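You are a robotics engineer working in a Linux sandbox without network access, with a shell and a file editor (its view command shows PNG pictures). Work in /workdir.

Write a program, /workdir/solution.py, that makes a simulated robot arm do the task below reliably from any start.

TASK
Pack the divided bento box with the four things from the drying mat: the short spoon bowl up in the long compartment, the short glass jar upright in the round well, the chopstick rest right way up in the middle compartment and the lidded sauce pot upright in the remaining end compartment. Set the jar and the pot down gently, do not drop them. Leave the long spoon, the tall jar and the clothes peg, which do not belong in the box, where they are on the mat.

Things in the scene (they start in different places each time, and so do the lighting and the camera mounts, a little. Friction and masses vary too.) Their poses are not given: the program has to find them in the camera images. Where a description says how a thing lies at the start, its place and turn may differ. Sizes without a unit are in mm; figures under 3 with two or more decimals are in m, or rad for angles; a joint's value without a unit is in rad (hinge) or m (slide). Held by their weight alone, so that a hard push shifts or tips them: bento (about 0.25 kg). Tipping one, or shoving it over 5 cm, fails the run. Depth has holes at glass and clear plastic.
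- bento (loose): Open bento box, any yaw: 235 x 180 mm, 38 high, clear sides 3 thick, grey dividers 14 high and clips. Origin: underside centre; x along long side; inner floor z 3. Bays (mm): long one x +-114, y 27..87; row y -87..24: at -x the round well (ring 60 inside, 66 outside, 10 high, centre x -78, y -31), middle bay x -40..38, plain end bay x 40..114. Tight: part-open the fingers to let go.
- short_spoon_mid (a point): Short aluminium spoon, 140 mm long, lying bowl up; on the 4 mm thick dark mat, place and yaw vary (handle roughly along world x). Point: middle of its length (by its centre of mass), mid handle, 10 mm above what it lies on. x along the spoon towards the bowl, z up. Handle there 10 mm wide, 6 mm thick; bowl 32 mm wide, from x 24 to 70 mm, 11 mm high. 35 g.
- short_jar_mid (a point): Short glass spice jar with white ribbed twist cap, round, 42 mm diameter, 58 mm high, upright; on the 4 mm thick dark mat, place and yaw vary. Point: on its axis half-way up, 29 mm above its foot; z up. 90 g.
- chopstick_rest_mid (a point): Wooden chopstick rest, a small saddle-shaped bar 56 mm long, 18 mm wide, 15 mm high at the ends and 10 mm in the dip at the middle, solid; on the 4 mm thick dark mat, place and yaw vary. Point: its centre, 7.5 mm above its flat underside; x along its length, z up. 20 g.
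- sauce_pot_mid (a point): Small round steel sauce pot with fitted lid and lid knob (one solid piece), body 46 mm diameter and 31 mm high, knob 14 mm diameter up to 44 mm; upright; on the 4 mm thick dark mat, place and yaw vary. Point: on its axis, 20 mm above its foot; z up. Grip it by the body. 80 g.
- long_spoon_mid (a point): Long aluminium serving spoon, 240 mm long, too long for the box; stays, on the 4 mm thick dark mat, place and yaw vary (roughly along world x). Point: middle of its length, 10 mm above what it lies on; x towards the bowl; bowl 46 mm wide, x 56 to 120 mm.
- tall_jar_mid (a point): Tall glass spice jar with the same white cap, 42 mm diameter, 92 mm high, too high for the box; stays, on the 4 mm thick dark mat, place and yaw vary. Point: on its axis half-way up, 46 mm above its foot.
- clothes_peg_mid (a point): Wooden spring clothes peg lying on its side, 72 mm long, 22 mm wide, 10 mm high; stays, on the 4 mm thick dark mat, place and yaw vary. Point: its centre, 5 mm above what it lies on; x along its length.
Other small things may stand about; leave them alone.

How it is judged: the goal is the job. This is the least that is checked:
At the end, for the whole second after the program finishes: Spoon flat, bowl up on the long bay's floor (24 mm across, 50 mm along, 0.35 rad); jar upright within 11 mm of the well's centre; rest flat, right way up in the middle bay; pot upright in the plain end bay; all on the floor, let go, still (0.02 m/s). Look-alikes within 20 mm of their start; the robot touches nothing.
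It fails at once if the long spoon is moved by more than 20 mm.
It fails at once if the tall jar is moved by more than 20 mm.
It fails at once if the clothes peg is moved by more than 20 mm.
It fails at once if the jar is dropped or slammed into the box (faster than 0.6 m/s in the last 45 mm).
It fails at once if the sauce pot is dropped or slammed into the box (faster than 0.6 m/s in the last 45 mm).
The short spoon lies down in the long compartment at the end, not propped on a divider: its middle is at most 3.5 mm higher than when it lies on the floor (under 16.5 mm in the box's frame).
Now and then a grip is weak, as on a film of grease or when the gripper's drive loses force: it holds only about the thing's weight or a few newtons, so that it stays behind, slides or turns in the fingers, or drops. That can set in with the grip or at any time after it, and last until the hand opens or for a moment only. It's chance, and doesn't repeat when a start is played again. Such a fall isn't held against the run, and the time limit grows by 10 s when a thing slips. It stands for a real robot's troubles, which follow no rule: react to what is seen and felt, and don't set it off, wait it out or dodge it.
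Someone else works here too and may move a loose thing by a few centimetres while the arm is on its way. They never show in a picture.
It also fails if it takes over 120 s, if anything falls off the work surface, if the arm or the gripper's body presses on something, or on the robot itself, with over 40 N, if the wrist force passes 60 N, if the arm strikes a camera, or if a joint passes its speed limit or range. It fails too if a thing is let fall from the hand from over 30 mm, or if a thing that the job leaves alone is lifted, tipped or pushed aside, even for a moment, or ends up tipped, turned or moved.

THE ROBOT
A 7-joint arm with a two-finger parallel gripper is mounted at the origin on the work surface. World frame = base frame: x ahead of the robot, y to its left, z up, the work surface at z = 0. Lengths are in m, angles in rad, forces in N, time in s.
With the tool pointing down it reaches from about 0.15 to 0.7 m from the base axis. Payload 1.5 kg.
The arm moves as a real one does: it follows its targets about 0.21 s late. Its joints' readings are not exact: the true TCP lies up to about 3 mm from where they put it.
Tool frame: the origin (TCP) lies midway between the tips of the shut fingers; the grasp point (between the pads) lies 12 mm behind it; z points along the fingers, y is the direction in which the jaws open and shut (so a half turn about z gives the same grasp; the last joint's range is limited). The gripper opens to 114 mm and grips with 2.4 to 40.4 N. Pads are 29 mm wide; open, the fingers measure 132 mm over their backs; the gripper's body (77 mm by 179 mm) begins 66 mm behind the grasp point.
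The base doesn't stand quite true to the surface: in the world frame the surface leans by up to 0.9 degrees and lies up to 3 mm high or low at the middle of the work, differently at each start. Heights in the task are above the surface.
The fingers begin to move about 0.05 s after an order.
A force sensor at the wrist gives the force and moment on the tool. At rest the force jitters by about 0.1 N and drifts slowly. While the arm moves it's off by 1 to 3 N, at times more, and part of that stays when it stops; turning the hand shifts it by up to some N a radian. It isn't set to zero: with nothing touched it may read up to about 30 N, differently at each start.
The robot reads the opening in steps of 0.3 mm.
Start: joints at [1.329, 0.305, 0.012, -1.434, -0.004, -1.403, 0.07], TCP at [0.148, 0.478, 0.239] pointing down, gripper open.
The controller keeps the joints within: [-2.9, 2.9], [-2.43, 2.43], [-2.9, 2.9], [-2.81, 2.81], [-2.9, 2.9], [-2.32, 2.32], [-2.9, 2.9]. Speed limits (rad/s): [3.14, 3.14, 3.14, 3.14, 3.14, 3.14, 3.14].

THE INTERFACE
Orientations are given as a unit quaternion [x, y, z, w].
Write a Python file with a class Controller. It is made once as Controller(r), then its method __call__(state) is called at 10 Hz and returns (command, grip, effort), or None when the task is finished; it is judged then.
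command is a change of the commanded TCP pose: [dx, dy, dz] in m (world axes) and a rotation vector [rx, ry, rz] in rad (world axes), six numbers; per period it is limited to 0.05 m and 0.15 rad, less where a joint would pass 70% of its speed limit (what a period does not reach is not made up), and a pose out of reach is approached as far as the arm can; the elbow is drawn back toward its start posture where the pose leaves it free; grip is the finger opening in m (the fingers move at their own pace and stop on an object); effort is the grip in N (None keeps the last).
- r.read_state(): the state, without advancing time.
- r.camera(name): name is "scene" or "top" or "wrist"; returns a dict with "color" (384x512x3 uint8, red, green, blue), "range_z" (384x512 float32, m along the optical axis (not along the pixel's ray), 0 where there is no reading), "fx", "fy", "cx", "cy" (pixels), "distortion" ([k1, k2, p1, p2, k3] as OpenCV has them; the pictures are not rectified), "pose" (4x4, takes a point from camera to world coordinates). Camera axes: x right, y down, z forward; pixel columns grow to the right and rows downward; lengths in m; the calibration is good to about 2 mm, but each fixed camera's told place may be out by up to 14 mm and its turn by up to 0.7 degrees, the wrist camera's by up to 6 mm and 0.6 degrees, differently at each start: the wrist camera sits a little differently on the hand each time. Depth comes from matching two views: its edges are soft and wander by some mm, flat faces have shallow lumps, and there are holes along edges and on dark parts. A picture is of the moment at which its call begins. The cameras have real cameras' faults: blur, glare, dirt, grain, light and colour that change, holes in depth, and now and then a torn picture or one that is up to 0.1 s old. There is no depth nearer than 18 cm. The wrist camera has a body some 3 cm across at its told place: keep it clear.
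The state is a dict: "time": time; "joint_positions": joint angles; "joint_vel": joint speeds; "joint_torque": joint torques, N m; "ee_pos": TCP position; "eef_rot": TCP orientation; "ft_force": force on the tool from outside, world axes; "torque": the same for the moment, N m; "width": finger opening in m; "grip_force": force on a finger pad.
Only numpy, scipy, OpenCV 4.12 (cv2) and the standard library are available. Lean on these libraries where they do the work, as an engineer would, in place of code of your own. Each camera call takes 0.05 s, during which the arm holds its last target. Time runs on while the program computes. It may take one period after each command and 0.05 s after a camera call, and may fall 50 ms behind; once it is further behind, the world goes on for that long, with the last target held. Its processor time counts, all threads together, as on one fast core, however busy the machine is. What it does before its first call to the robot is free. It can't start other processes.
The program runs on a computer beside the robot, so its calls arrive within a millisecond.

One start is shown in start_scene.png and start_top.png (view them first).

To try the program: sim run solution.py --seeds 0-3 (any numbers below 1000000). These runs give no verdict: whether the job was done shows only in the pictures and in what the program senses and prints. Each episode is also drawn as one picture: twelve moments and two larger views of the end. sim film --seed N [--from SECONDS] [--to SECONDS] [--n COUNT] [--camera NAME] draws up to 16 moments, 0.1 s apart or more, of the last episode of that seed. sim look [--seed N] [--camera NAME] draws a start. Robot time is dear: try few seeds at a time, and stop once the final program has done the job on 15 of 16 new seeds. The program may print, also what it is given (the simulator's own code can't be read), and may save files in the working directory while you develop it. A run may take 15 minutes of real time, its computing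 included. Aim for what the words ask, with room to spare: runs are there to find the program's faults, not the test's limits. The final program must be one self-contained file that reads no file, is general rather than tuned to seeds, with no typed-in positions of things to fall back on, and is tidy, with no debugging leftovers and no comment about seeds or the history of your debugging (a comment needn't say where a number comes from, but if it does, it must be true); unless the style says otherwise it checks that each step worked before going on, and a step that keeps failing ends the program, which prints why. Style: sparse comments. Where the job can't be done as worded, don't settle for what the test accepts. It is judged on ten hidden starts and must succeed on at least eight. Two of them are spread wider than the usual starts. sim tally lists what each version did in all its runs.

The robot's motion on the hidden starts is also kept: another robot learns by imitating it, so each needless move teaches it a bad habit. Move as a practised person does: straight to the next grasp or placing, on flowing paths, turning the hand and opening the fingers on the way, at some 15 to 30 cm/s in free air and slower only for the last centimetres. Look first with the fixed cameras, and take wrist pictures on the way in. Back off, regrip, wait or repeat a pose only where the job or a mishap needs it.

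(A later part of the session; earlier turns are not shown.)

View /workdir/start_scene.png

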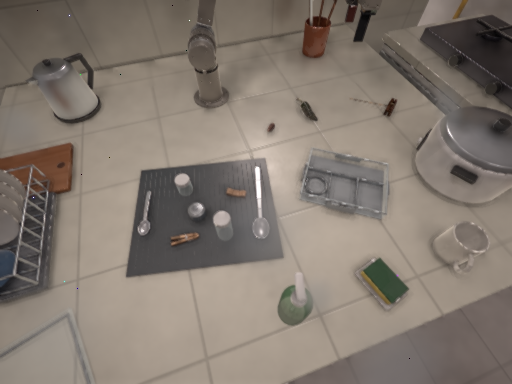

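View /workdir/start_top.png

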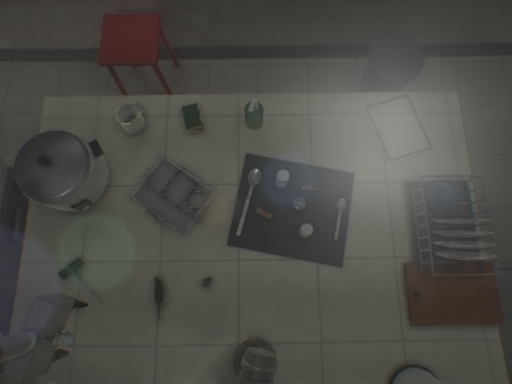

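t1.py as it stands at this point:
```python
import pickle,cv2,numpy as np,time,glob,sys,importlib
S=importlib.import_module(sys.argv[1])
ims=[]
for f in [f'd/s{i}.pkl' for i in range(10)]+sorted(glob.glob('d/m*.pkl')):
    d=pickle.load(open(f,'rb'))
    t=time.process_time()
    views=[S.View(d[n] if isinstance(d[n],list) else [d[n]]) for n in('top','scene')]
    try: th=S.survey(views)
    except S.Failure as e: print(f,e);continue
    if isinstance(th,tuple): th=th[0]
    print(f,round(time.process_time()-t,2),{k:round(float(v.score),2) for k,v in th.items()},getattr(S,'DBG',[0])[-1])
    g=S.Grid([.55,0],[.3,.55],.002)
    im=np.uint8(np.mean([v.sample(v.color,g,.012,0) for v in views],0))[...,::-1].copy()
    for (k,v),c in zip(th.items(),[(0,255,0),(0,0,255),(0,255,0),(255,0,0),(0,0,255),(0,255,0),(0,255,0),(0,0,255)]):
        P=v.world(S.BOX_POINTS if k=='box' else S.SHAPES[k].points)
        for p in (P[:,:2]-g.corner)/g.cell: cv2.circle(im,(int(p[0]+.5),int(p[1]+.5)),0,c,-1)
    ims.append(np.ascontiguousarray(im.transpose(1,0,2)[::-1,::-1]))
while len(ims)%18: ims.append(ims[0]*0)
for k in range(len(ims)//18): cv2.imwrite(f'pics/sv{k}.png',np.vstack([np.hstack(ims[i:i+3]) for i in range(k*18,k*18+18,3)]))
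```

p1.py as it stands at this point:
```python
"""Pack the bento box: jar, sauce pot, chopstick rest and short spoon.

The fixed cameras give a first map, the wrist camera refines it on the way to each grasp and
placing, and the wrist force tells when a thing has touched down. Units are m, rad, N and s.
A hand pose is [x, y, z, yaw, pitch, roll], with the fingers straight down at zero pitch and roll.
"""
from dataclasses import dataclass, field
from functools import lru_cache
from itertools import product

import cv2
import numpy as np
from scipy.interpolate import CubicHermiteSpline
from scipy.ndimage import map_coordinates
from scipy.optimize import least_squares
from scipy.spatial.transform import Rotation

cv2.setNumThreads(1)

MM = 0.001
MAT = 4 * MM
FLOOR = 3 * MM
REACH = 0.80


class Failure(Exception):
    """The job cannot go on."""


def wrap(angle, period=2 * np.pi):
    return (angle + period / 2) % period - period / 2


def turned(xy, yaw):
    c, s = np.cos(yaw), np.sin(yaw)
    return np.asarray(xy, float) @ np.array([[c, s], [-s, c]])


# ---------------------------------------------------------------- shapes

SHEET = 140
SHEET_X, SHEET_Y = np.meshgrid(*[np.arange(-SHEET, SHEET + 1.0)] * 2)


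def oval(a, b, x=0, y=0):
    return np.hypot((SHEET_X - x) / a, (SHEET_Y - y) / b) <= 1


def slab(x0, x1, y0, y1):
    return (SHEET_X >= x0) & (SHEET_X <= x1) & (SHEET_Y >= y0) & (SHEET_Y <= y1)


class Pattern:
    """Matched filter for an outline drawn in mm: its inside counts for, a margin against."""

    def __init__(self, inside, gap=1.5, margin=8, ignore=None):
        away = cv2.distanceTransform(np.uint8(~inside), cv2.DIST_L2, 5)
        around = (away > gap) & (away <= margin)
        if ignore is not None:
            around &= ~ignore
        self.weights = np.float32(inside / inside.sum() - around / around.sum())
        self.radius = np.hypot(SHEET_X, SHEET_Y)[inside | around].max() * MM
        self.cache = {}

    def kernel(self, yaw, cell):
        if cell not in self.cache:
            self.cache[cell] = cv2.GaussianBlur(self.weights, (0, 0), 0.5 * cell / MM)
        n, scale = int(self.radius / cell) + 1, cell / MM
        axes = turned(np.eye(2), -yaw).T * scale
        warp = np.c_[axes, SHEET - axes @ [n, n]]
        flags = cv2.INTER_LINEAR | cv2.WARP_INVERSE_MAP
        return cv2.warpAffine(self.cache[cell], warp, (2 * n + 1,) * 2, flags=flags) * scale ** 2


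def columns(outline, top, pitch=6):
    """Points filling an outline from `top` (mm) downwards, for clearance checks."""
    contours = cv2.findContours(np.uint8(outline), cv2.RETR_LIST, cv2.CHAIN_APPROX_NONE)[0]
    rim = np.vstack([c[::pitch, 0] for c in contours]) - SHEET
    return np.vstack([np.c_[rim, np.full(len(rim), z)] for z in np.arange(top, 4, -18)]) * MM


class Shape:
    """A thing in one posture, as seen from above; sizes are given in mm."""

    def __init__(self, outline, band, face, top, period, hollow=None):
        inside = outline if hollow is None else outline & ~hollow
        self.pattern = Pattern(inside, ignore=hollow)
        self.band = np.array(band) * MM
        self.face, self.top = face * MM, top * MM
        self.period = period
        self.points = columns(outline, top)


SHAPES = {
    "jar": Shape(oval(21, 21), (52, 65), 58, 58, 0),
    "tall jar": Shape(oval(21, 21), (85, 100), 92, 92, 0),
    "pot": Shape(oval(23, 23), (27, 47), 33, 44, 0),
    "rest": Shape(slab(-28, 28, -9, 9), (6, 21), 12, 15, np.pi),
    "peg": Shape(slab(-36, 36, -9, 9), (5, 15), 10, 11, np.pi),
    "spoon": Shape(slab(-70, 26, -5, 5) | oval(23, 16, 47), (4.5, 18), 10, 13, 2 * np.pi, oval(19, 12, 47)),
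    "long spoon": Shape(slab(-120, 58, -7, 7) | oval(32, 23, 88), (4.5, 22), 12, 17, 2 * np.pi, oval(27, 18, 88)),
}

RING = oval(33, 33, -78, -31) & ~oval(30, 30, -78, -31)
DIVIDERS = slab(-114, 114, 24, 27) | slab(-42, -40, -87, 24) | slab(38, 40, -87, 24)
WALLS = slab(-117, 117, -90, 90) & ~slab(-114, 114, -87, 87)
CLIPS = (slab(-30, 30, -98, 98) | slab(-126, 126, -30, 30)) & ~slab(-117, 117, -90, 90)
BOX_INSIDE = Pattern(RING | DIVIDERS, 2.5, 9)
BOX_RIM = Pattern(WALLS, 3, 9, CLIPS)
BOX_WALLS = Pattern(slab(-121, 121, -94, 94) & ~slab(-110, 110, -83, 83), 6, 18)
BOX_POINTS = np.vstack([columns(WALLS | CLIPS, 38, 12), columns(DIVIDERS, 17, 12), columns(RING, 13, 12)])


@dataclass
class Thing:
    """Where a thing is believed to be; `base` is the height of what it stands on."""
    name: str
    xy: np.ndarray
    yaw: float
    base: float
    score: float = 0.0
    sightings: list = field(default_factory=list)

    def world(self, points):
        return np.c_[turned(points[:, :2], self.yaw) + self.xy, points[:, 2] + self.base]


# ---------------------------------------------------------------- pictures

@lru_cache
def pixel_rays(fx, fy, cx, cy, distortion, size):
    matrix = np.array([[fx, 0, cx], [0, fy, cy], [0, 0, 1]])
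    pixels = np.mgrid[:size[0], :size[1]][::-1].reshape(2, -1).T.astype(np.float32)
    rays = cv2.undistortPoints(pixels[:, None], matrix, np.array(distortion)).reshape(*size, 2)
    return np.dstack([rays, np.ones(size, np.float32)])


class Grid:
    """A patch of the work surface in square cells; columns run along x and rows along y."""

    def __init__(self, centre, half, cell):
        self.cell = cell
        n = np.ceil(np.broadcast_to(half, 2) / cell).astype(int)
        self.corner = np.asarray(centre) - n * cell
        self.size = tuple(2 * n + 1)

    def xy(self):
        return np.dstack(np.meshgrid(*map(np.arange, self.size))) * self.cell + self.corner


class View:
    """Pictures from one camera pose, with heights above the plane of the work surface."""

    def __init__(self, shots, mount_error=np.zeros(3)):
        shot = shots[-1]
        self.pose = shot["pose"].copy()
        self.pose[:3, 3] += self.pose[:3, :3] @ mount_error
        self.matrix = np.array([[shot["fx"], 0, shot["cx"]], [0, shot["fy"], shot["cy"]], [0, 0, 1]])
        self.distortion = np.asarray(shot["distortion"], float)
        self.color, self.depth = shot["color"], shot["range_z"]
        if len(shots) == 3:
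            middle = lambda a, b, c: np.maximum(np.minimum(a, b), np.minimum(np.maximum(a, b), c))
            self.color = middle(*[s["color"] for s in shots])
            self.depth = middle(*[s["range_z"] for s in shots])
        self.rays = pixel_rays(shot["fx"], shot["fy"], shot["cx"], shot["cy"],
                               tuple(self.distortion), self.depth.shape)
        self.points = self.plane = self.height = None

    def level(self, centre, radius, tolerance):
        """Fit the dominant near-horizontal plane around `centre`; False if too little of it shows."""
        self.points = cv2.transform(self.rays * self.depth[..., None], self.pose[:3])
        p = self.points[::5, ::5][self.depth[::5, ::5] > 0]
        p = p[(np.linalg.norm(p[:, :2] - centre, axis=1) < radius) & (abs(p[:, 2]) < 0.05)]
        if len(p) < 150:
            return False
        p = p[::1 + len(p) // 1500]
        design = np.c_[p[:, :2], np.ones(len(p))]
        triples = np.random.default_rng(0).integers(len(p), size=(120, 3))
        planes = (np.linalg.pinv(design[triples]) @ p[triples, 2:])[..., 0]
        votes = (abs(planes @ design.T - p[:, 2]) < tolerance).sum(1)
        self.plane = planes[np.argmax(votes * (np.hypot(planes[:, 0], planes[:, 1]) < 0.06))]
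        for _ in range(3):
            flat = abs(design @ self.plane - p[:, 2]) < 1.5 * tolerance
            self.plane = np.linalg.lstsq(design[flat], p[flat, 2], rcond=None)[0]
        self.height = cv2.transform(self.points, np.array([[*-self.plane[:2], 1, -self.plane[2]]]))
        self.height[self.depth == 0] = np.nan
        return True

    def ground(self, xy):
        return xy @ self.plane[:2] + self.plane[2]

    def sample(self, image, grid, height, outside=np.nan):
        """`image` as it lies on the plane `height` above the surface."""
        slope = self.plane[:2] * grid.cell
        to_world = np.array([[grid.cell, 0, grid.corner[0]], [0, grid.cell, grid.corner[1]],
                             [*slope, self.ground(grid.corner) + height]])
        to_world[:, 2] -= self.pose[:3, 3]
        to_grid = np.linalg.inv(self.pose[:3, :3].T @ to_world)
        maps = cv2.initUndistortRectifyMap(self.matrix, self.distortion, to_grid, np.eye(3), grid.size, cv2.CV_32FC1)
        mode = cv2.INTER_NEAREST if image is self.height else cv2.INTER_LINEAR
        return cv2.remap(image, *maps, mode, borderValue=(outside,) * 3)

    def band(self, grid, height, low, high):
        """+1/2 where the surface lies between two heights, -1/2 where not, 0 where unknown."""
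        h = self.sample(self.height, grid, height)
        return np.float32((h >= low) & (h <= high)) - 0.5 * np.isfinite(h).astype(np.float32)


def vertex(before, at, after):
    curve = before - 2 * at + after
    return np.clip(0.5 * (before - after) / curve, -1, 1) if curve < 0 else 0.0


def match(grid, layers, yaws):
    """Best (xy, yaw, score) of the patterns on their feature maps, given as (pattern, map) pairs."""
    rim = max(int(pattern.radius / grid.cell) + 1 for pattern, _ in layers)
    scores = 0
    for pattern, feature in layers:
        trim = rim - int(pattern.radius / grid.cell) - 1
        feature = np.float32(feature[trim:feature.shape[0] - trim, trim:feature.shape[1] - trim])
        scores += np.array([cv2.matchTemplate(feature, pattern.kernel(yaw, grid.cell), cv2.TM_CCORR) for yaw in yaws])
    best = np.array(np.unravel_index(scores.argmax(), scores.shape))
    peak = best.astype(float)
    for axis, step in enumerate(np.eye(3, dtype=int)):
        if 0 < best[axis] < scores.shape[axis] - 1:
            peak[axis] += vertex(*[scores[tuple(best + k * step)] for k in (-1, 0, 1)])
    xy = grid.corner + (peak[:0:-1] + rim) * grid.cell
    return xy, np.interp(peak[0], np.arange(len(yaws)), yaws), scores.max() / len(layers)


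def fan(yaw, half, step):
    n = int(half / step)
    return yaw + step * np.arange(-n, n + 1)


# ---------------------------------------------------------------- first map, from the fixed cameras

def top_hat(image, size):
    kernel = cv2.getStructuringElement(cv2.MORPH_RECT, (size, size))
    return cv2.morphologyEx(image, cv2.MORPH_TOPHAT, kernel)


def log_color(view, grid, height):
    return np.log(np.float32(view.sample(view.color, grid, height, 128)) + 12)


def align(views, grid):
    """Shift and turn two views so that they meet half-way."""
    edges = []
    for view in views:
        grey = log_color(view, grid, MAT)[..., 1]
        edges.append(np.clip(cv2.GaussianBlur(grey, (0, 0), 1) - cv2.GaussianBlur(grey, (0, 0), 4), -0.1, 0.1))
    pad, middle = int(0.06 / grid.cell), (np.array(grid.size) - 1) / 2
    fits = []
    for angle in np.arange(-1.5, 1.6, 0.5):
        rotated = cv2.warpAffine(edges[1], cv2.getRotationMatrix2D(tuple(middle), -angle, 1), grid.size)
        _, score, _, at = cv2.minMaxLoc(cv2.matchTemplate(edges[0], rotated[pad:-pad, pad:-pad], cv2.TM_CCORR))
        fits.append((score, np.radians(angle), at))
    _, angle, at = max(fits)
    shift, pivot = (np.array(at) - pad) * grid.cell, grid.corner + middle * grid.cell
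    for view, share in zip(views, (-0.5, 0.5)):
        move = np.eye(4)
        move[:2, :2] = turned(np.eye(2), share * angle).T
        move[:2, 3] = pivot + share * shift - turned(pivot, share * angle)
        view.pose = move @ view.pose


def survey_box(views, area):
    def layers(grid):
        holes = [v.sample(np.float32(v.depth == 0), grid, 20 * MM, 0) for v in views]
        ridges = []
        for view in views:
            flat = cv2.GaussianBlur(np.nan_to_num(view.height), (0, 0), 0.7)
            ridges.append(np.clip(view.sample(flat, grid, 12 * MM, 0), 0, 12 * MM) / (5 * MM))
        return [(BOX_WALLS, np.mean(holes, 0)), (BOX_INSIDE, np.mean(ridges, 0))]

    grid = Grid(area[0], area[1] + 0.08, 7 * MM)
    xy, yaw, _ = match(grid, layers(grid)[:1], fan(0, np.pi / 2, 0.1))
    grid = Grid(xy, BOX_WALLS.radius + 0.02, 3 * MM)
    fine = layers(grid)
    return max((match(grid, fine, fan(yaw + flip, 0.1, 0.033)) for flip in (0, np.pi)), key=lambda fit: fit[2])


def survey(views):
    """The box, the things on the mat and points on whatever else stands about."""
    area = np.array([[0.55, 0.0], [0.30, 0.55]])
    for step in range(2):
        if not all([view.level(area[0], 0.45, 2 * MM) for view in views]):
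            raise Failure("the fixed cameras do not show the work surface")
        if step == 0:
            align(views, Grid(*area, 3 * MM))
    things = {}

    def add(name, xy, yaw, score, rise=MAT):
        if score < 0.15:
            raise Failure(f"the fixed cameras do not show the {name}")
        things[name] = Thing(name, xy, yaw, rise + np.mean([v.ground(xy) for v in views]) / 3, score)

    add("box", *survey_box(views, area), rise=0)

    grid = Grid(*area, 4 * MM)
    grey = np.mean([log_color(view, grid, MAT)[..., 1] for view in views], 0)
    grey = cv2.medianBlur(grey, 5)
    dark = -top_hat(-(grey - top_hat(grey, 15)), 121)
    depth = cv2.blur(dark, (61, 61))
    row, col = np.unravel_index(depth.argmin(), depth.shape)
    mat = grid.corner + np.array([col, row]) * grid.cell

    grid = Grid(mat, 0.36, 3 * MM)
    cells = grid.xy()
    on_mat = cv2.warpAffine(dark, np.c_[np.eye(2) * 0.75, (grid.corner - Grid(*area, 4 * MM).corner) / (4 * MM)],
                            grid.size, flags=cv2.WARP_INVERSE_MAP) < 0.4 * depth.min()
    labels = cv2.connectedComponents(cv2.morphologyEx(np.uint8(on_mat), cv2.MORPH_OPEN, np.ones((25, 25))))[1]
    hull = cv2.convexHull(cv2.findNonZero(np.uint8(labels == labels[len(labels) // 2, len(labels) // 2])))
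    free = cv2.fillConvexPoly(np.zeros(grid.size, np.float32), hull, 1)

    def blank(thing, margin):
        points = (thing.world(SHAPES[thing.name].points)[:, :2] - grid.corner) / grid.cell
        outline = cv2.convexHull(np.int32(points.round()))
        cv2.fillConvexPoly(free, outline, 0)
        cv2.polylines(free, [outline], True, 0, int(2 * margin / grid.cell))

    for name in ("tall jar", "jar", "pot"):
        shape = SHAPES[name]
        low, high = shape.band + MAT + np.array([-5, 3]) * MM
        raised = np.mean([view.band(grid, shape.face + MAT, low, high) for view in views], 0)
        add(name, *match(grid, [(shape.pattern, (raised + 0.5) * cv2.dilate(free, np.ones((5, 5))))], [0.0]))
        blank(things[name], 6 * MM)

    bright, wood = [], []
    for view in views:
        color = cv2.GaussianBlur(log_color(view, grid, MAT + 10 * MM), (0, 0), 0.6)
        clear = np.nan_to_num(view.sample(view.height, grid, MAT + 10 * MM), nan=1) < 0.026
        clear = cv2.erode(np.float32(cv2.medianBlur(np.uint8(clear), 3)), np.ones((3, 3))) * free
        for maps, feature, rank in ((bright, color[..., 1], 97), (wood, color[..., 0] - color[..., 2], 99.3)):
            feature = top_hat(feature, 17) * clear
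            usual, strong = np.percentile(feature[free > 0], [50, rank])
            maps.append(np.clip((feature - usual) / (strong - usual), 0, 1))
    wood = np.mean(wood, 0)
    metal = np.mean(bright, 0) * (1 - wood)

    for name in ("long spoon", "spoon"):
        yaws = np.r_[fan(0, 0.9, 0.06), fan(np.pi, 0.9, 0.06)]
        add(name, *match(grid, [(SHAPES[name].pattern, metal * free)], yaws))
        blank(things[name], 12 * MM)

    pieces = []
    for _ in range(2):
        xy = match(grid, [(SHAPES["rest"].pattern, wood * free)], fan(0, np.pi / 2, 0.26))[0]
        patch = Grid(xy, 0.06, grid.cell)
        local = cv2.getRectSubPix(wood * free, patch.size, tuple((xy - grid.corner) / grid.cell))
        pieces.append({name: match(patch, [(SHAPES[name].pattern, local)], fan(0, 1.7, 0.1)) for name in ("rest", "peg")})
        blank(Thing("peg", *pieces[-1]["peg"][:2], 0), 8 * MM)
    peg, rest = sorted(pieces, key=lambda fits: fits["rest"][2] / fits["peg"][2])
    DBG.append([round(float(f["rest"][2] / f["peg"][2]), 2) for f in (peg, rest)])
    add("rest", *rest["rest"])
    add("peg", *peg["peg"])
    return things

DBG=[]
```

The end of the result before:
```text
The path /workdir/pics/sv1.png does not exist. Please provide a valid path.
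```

```bash
cd /workdir; sed -i 's/wood = np.mean(wood, 0)/wood = np.float32(np.mean(wood, 0))/' p1.py; OMP_NUM_THREADS=1 python3 t1.py p1
```

View /workdir/pics/sv0.png

View /workdir/pics/sv1.png

```text
d/s0.pkl 0.36 {'box': 0.59, 'tall jar': 0.52, 'jar': 0.57, 'pot': 0.72, 'long spoon': 0.43, 'spoon': 0.49, 'rest': 0.45, 'peg': 0.38} [0.87, 1.01]
d/s1.pkl 0.31 {'box': 0.58, 'tall jar': 0.51, 'jar': 0.61, 'pot': 0.8, 'long spoon': 0.54, 'spoon': 0.56, 'rest': 0.57, 'peg': 0.5} [0.9, 1.03]
d/s2.pkl 0.34 {'box': 0.5, 'tall jar': 0.5, 'jar': 0.56, 'pot': 0.74, 'long spoon': 0.57, 'spoon': 0.46, 'rest': 0.44, 'peg': 0.47} [0.87, 0.98]
d/s3.pkl 0.26 {'box': 0.45, 'tall jar': 0.53, 'jar': 0.59, 'pot': 0.79, 'long spoon': 0.49, 'spoon': 0.5, 'rest': 0.48, 'peg': 0.52} [0.9, 0.98]
d/s4.pkl 0.32 {'box': 0.51, 'tall jar': 0.58, 'jar': 0.58, 'pot': 0.78, 'long spoon': 0.52, 'spoon': 0.43, 'rest': 0.55, 'peg': 0.51} [0.93, 0.99]
d/s5.pkl 0.32 {'box': 0.46, 'tall jar': 0.55, 'jar': 0.59, 'pot': 0.79, 'long spoon': 0.54, 'spoon': 0.6, 'rest': 0.47, 'peg': 0.45} [0.92, 1.02]
d/s6.pkl 0.32 {'box': 0.53, 'tall jar': 0.55, 'jar': 0.61, 'pot': 0.75, 'long spoon': 0.55, 'spoon': 0.55, 'rest': 0.47, 'peg': 0.46} [0.84, 1.01]
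d/s7.pkl 0.27 {'box': 0.54, 'tall jar': 0.57, 'jar': 0.58, 'pot': 0.81, 'long spoon': 0.49, 'spoon': 0.59, 'rest': 0.48, 'peg': 0.44} [0.85, 0.98]
d/s8.pkl 0.23 {'box': 0.49, 'tall jar': 0.63, 'jar': 0.62, 'pot': 0.73, 'long spoon': 0.58, 'spoon': 0.47, 'rest': 0.56, 'peg': 0.44} [0.87, 0.96]
d/s9.pkl 0.23 {'box': 0.5, 'tall jar': 0.58, 'jar': 0.61, 'pot': 0.79, 'long spoon': 0.44, 'spoon': 0.53, 'rest': 0.52, 'peg': 0.49} [0.87, 0.98]
d/m10.pkl 0.24 {'box': 0.51, 'tall jar': 0.56, 'jar': 0.65, 'pot': 0.83, 'long spoon': 0.63, 'spoon': 0.51, 'rest': 0.49, 'peg': 0.46} [0.92, 1.02]
d/m11.pkl 0.33 {'box': 0.49, 'tall jar': 0.55, 'jar': 0.61, 'pot': 0.8, 'long spoon': 0.64, 'spoon': 0.52, 'rest': 0.49, 'peg': 0.47} [0.88, 0.92]
d/m12.pkl 0.36 {'box': 0.51, 'tall jar': 0.65, 'jar': 0.67, 'pot': 0.85, 'long spoon': 0.56, 'spoon': 0.55, 'rest': 0.52, 'peg': 0.5} [0.86, 1.03]
d/m13.pkl 0.36 {'box': 0.54, 'tall jar': 0.58, 'jar': 0.63, 'pot': 0.81, 'long spoon': 0.62, 'spoon': 0.51, 'rest': 0.49, 'peg': 0.51} [0.87, 0.97]
d/m14.pkl 0.37 {'box': 0.4, 'tall jar': 0.55, 'jar': 0.55, 'pot': 0.81, 'long spoon': 0.51, 'spoon': 0.54, 'rest': 0.52, 'peg': 0.49} [0.86, 1.03]
d/m15.pkl 0.36 {'box': 0.51, 'tall jar': 0.61, 'jar': 0.63, 'pot': 0.78, 'long spoon': 0.44, 'spoon': 0.52, 'rest': 0.48, 'peg': 0.5} [0.84, 0.96]
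d/m16.pkl 0.36 {'box': 0.47, 'tall jar': 0.63, 'jar': 0.68, 'pot': 0.8, 'long spoon': 0.61, 'spoon': 0.57, 'rest': 0.51, 'peg': 0.48} [0.88, 1.06]
d/m17.pkl 0.31 {'box': 0.53, 'tall jar': 0.63, 'jar': 0.62, 'pot': 0.83, 'long spoon': 0.63, 'spoon': 0.5, 'rest': 0.5, 'peg': 0.51} [0.87, 1.03]
d/m18.pkl 0.3 {'box': 0.53, 'tall jar': 0.62, 'jar': 0.61, 'pot': 0.73, 'long spoon': 0.61, 'spoon': 0.53, 'rest': 0.52, 'peg': 0.51} [0.93, 1.04]
d/m19.pkl 0.32 {'box': 0.5, 'tall jar': 0.63, 'jar': 0.63, 'pot': 0.8, 'long spoon': 0.59, 'spoon': 0.55, 'rest': 0.51, 'peg': 0.5} [0.87, 0.99]
d/m20.pkl 0.33 {'box': 0.55, 'tall jar': 0.56, 'jar': 0.56, 'pot': 0.78, 'long spoon': 0.48, 'spoon': 0.53, 'rest': 0.54, 'peg': 0.53} [0.87, 1.04]
d/m21.pkl 0.33 {'box': 0.48, 'tall jar': 0.54, 'jar': 0.64, 'pot': 0.78, 'long spoon': 0.42, 'spoon': 0.52, 'rest': 0.48, 'peg': 0.46} [0.9, 0.99]
d/m22.pkl 0.33 {'box': 0.46, 'tall jar': 0.53, 'jar': 0.62, 'pot': 0.75, 'long spoon': 0.59, 'spoon': 0.59, 'rest': 0.45, 'peg': 0.42} [0.83, 0.94]
d/m23.pkl 0.33 {'box': 0.52, 'tall jar': 0.6, 'jar': 0.62, 'pot': 0.8, 'long spoon': 0.56, 'spoon': 0.61, 'rest': 0.47, 'peg': 0.44} [0.86, 0.94]
d/m24.pkl 0.33 {'box': 0.51, 'tall jar': 0.61, 'jar': 0.58, 'pot': 0.74, 'long spoon': 0.63, 'spoon': 0.5, 'rest': 0.45, 'peg': 0.44} [0.91, 1.0]
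d/m25.pkl 0.32 {'box': 0.51, 'tall jar': 0.61, 'jar': 0.64, 'pot': 0.76, 'long spoon': 0.47, 'spoon': 0.56, 'rest': 0.44, 'peg': 0.48} [0.88, 0.99]
d/m26.pkl 0.34 {'box': 0.58, 'tall jar': 0.59, 'jar': 0.57, 'pot': 0.79, 'long spoon': 0.53, 'spoon': 0.43, 'rest': 0.53, 'peg': 0.51} [0.85, 0.95]
d/m27.pkl 0.37 {'box': 0.5, 'tall jar': 0.59, 'jar': 0.62, 'pot': 0.78, 'long spoon': 0.57, 'spoon': 0.59, 'rest': 0.51, 'peg': 0.47} [0.87, 0.98]
d/m28.pkl 0.35 {'box': 0.52, 'tall jar': 0.61, 'jar': 0.58, 'pot': 0.76, 'long spoon': 0.62, 'spoon': 0.54, 'rest': 0.46, 'peg': 0.5} [0.88, 0.89]
d/m29.pkl 0.36 {'box': 0.5, 'tall jar': 0.63, 'jar': 0.59, 'pot': 0.71, 'long spoon': 0.63, 'spoon': 0.5, 'rest': 0.47, 'peg': 0.45} [0.86, 0.99]
d/m30.pkl 0.37 {'box': 0.53, 'tall jar': 0.58, 'jar': 0.62, 'pot': 0.68, 'long spoon': 0.52, 'spoon': 0.45, 'rest': 0.53, 'peg': 0.49} [0.85, 0.98]
d/m31.pkl 0.37 {'box': 0.56, 'tall jar': 0.57, 'jar': 0.6, 'pot': 0.73, 'long spoon': 0.66, 'spoon': 0.56, 'rest': 0.6, 'peg': 0.5} [0.9, 1.02]
d/m32.pkl 0.36 {'box': 0.51, 'tall jar': 0.63, 'jar': 0.63, 'pot': 0.81, 'long spoon': 0.43, 'spoon': 0.59, 'rest': 0.51, 'peg': 0.5} [0.88, 1.0]
d/m33.pkl 0.38 {'box': 0.55, 'tall jar': 0.55, 'jar': 0.62, 'pot': 0.81, 'long spoon': 0.61, 'spoon': 0.5, 'rest': 0.51, 'peg': 0.49} [0.89, 1.02]
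```

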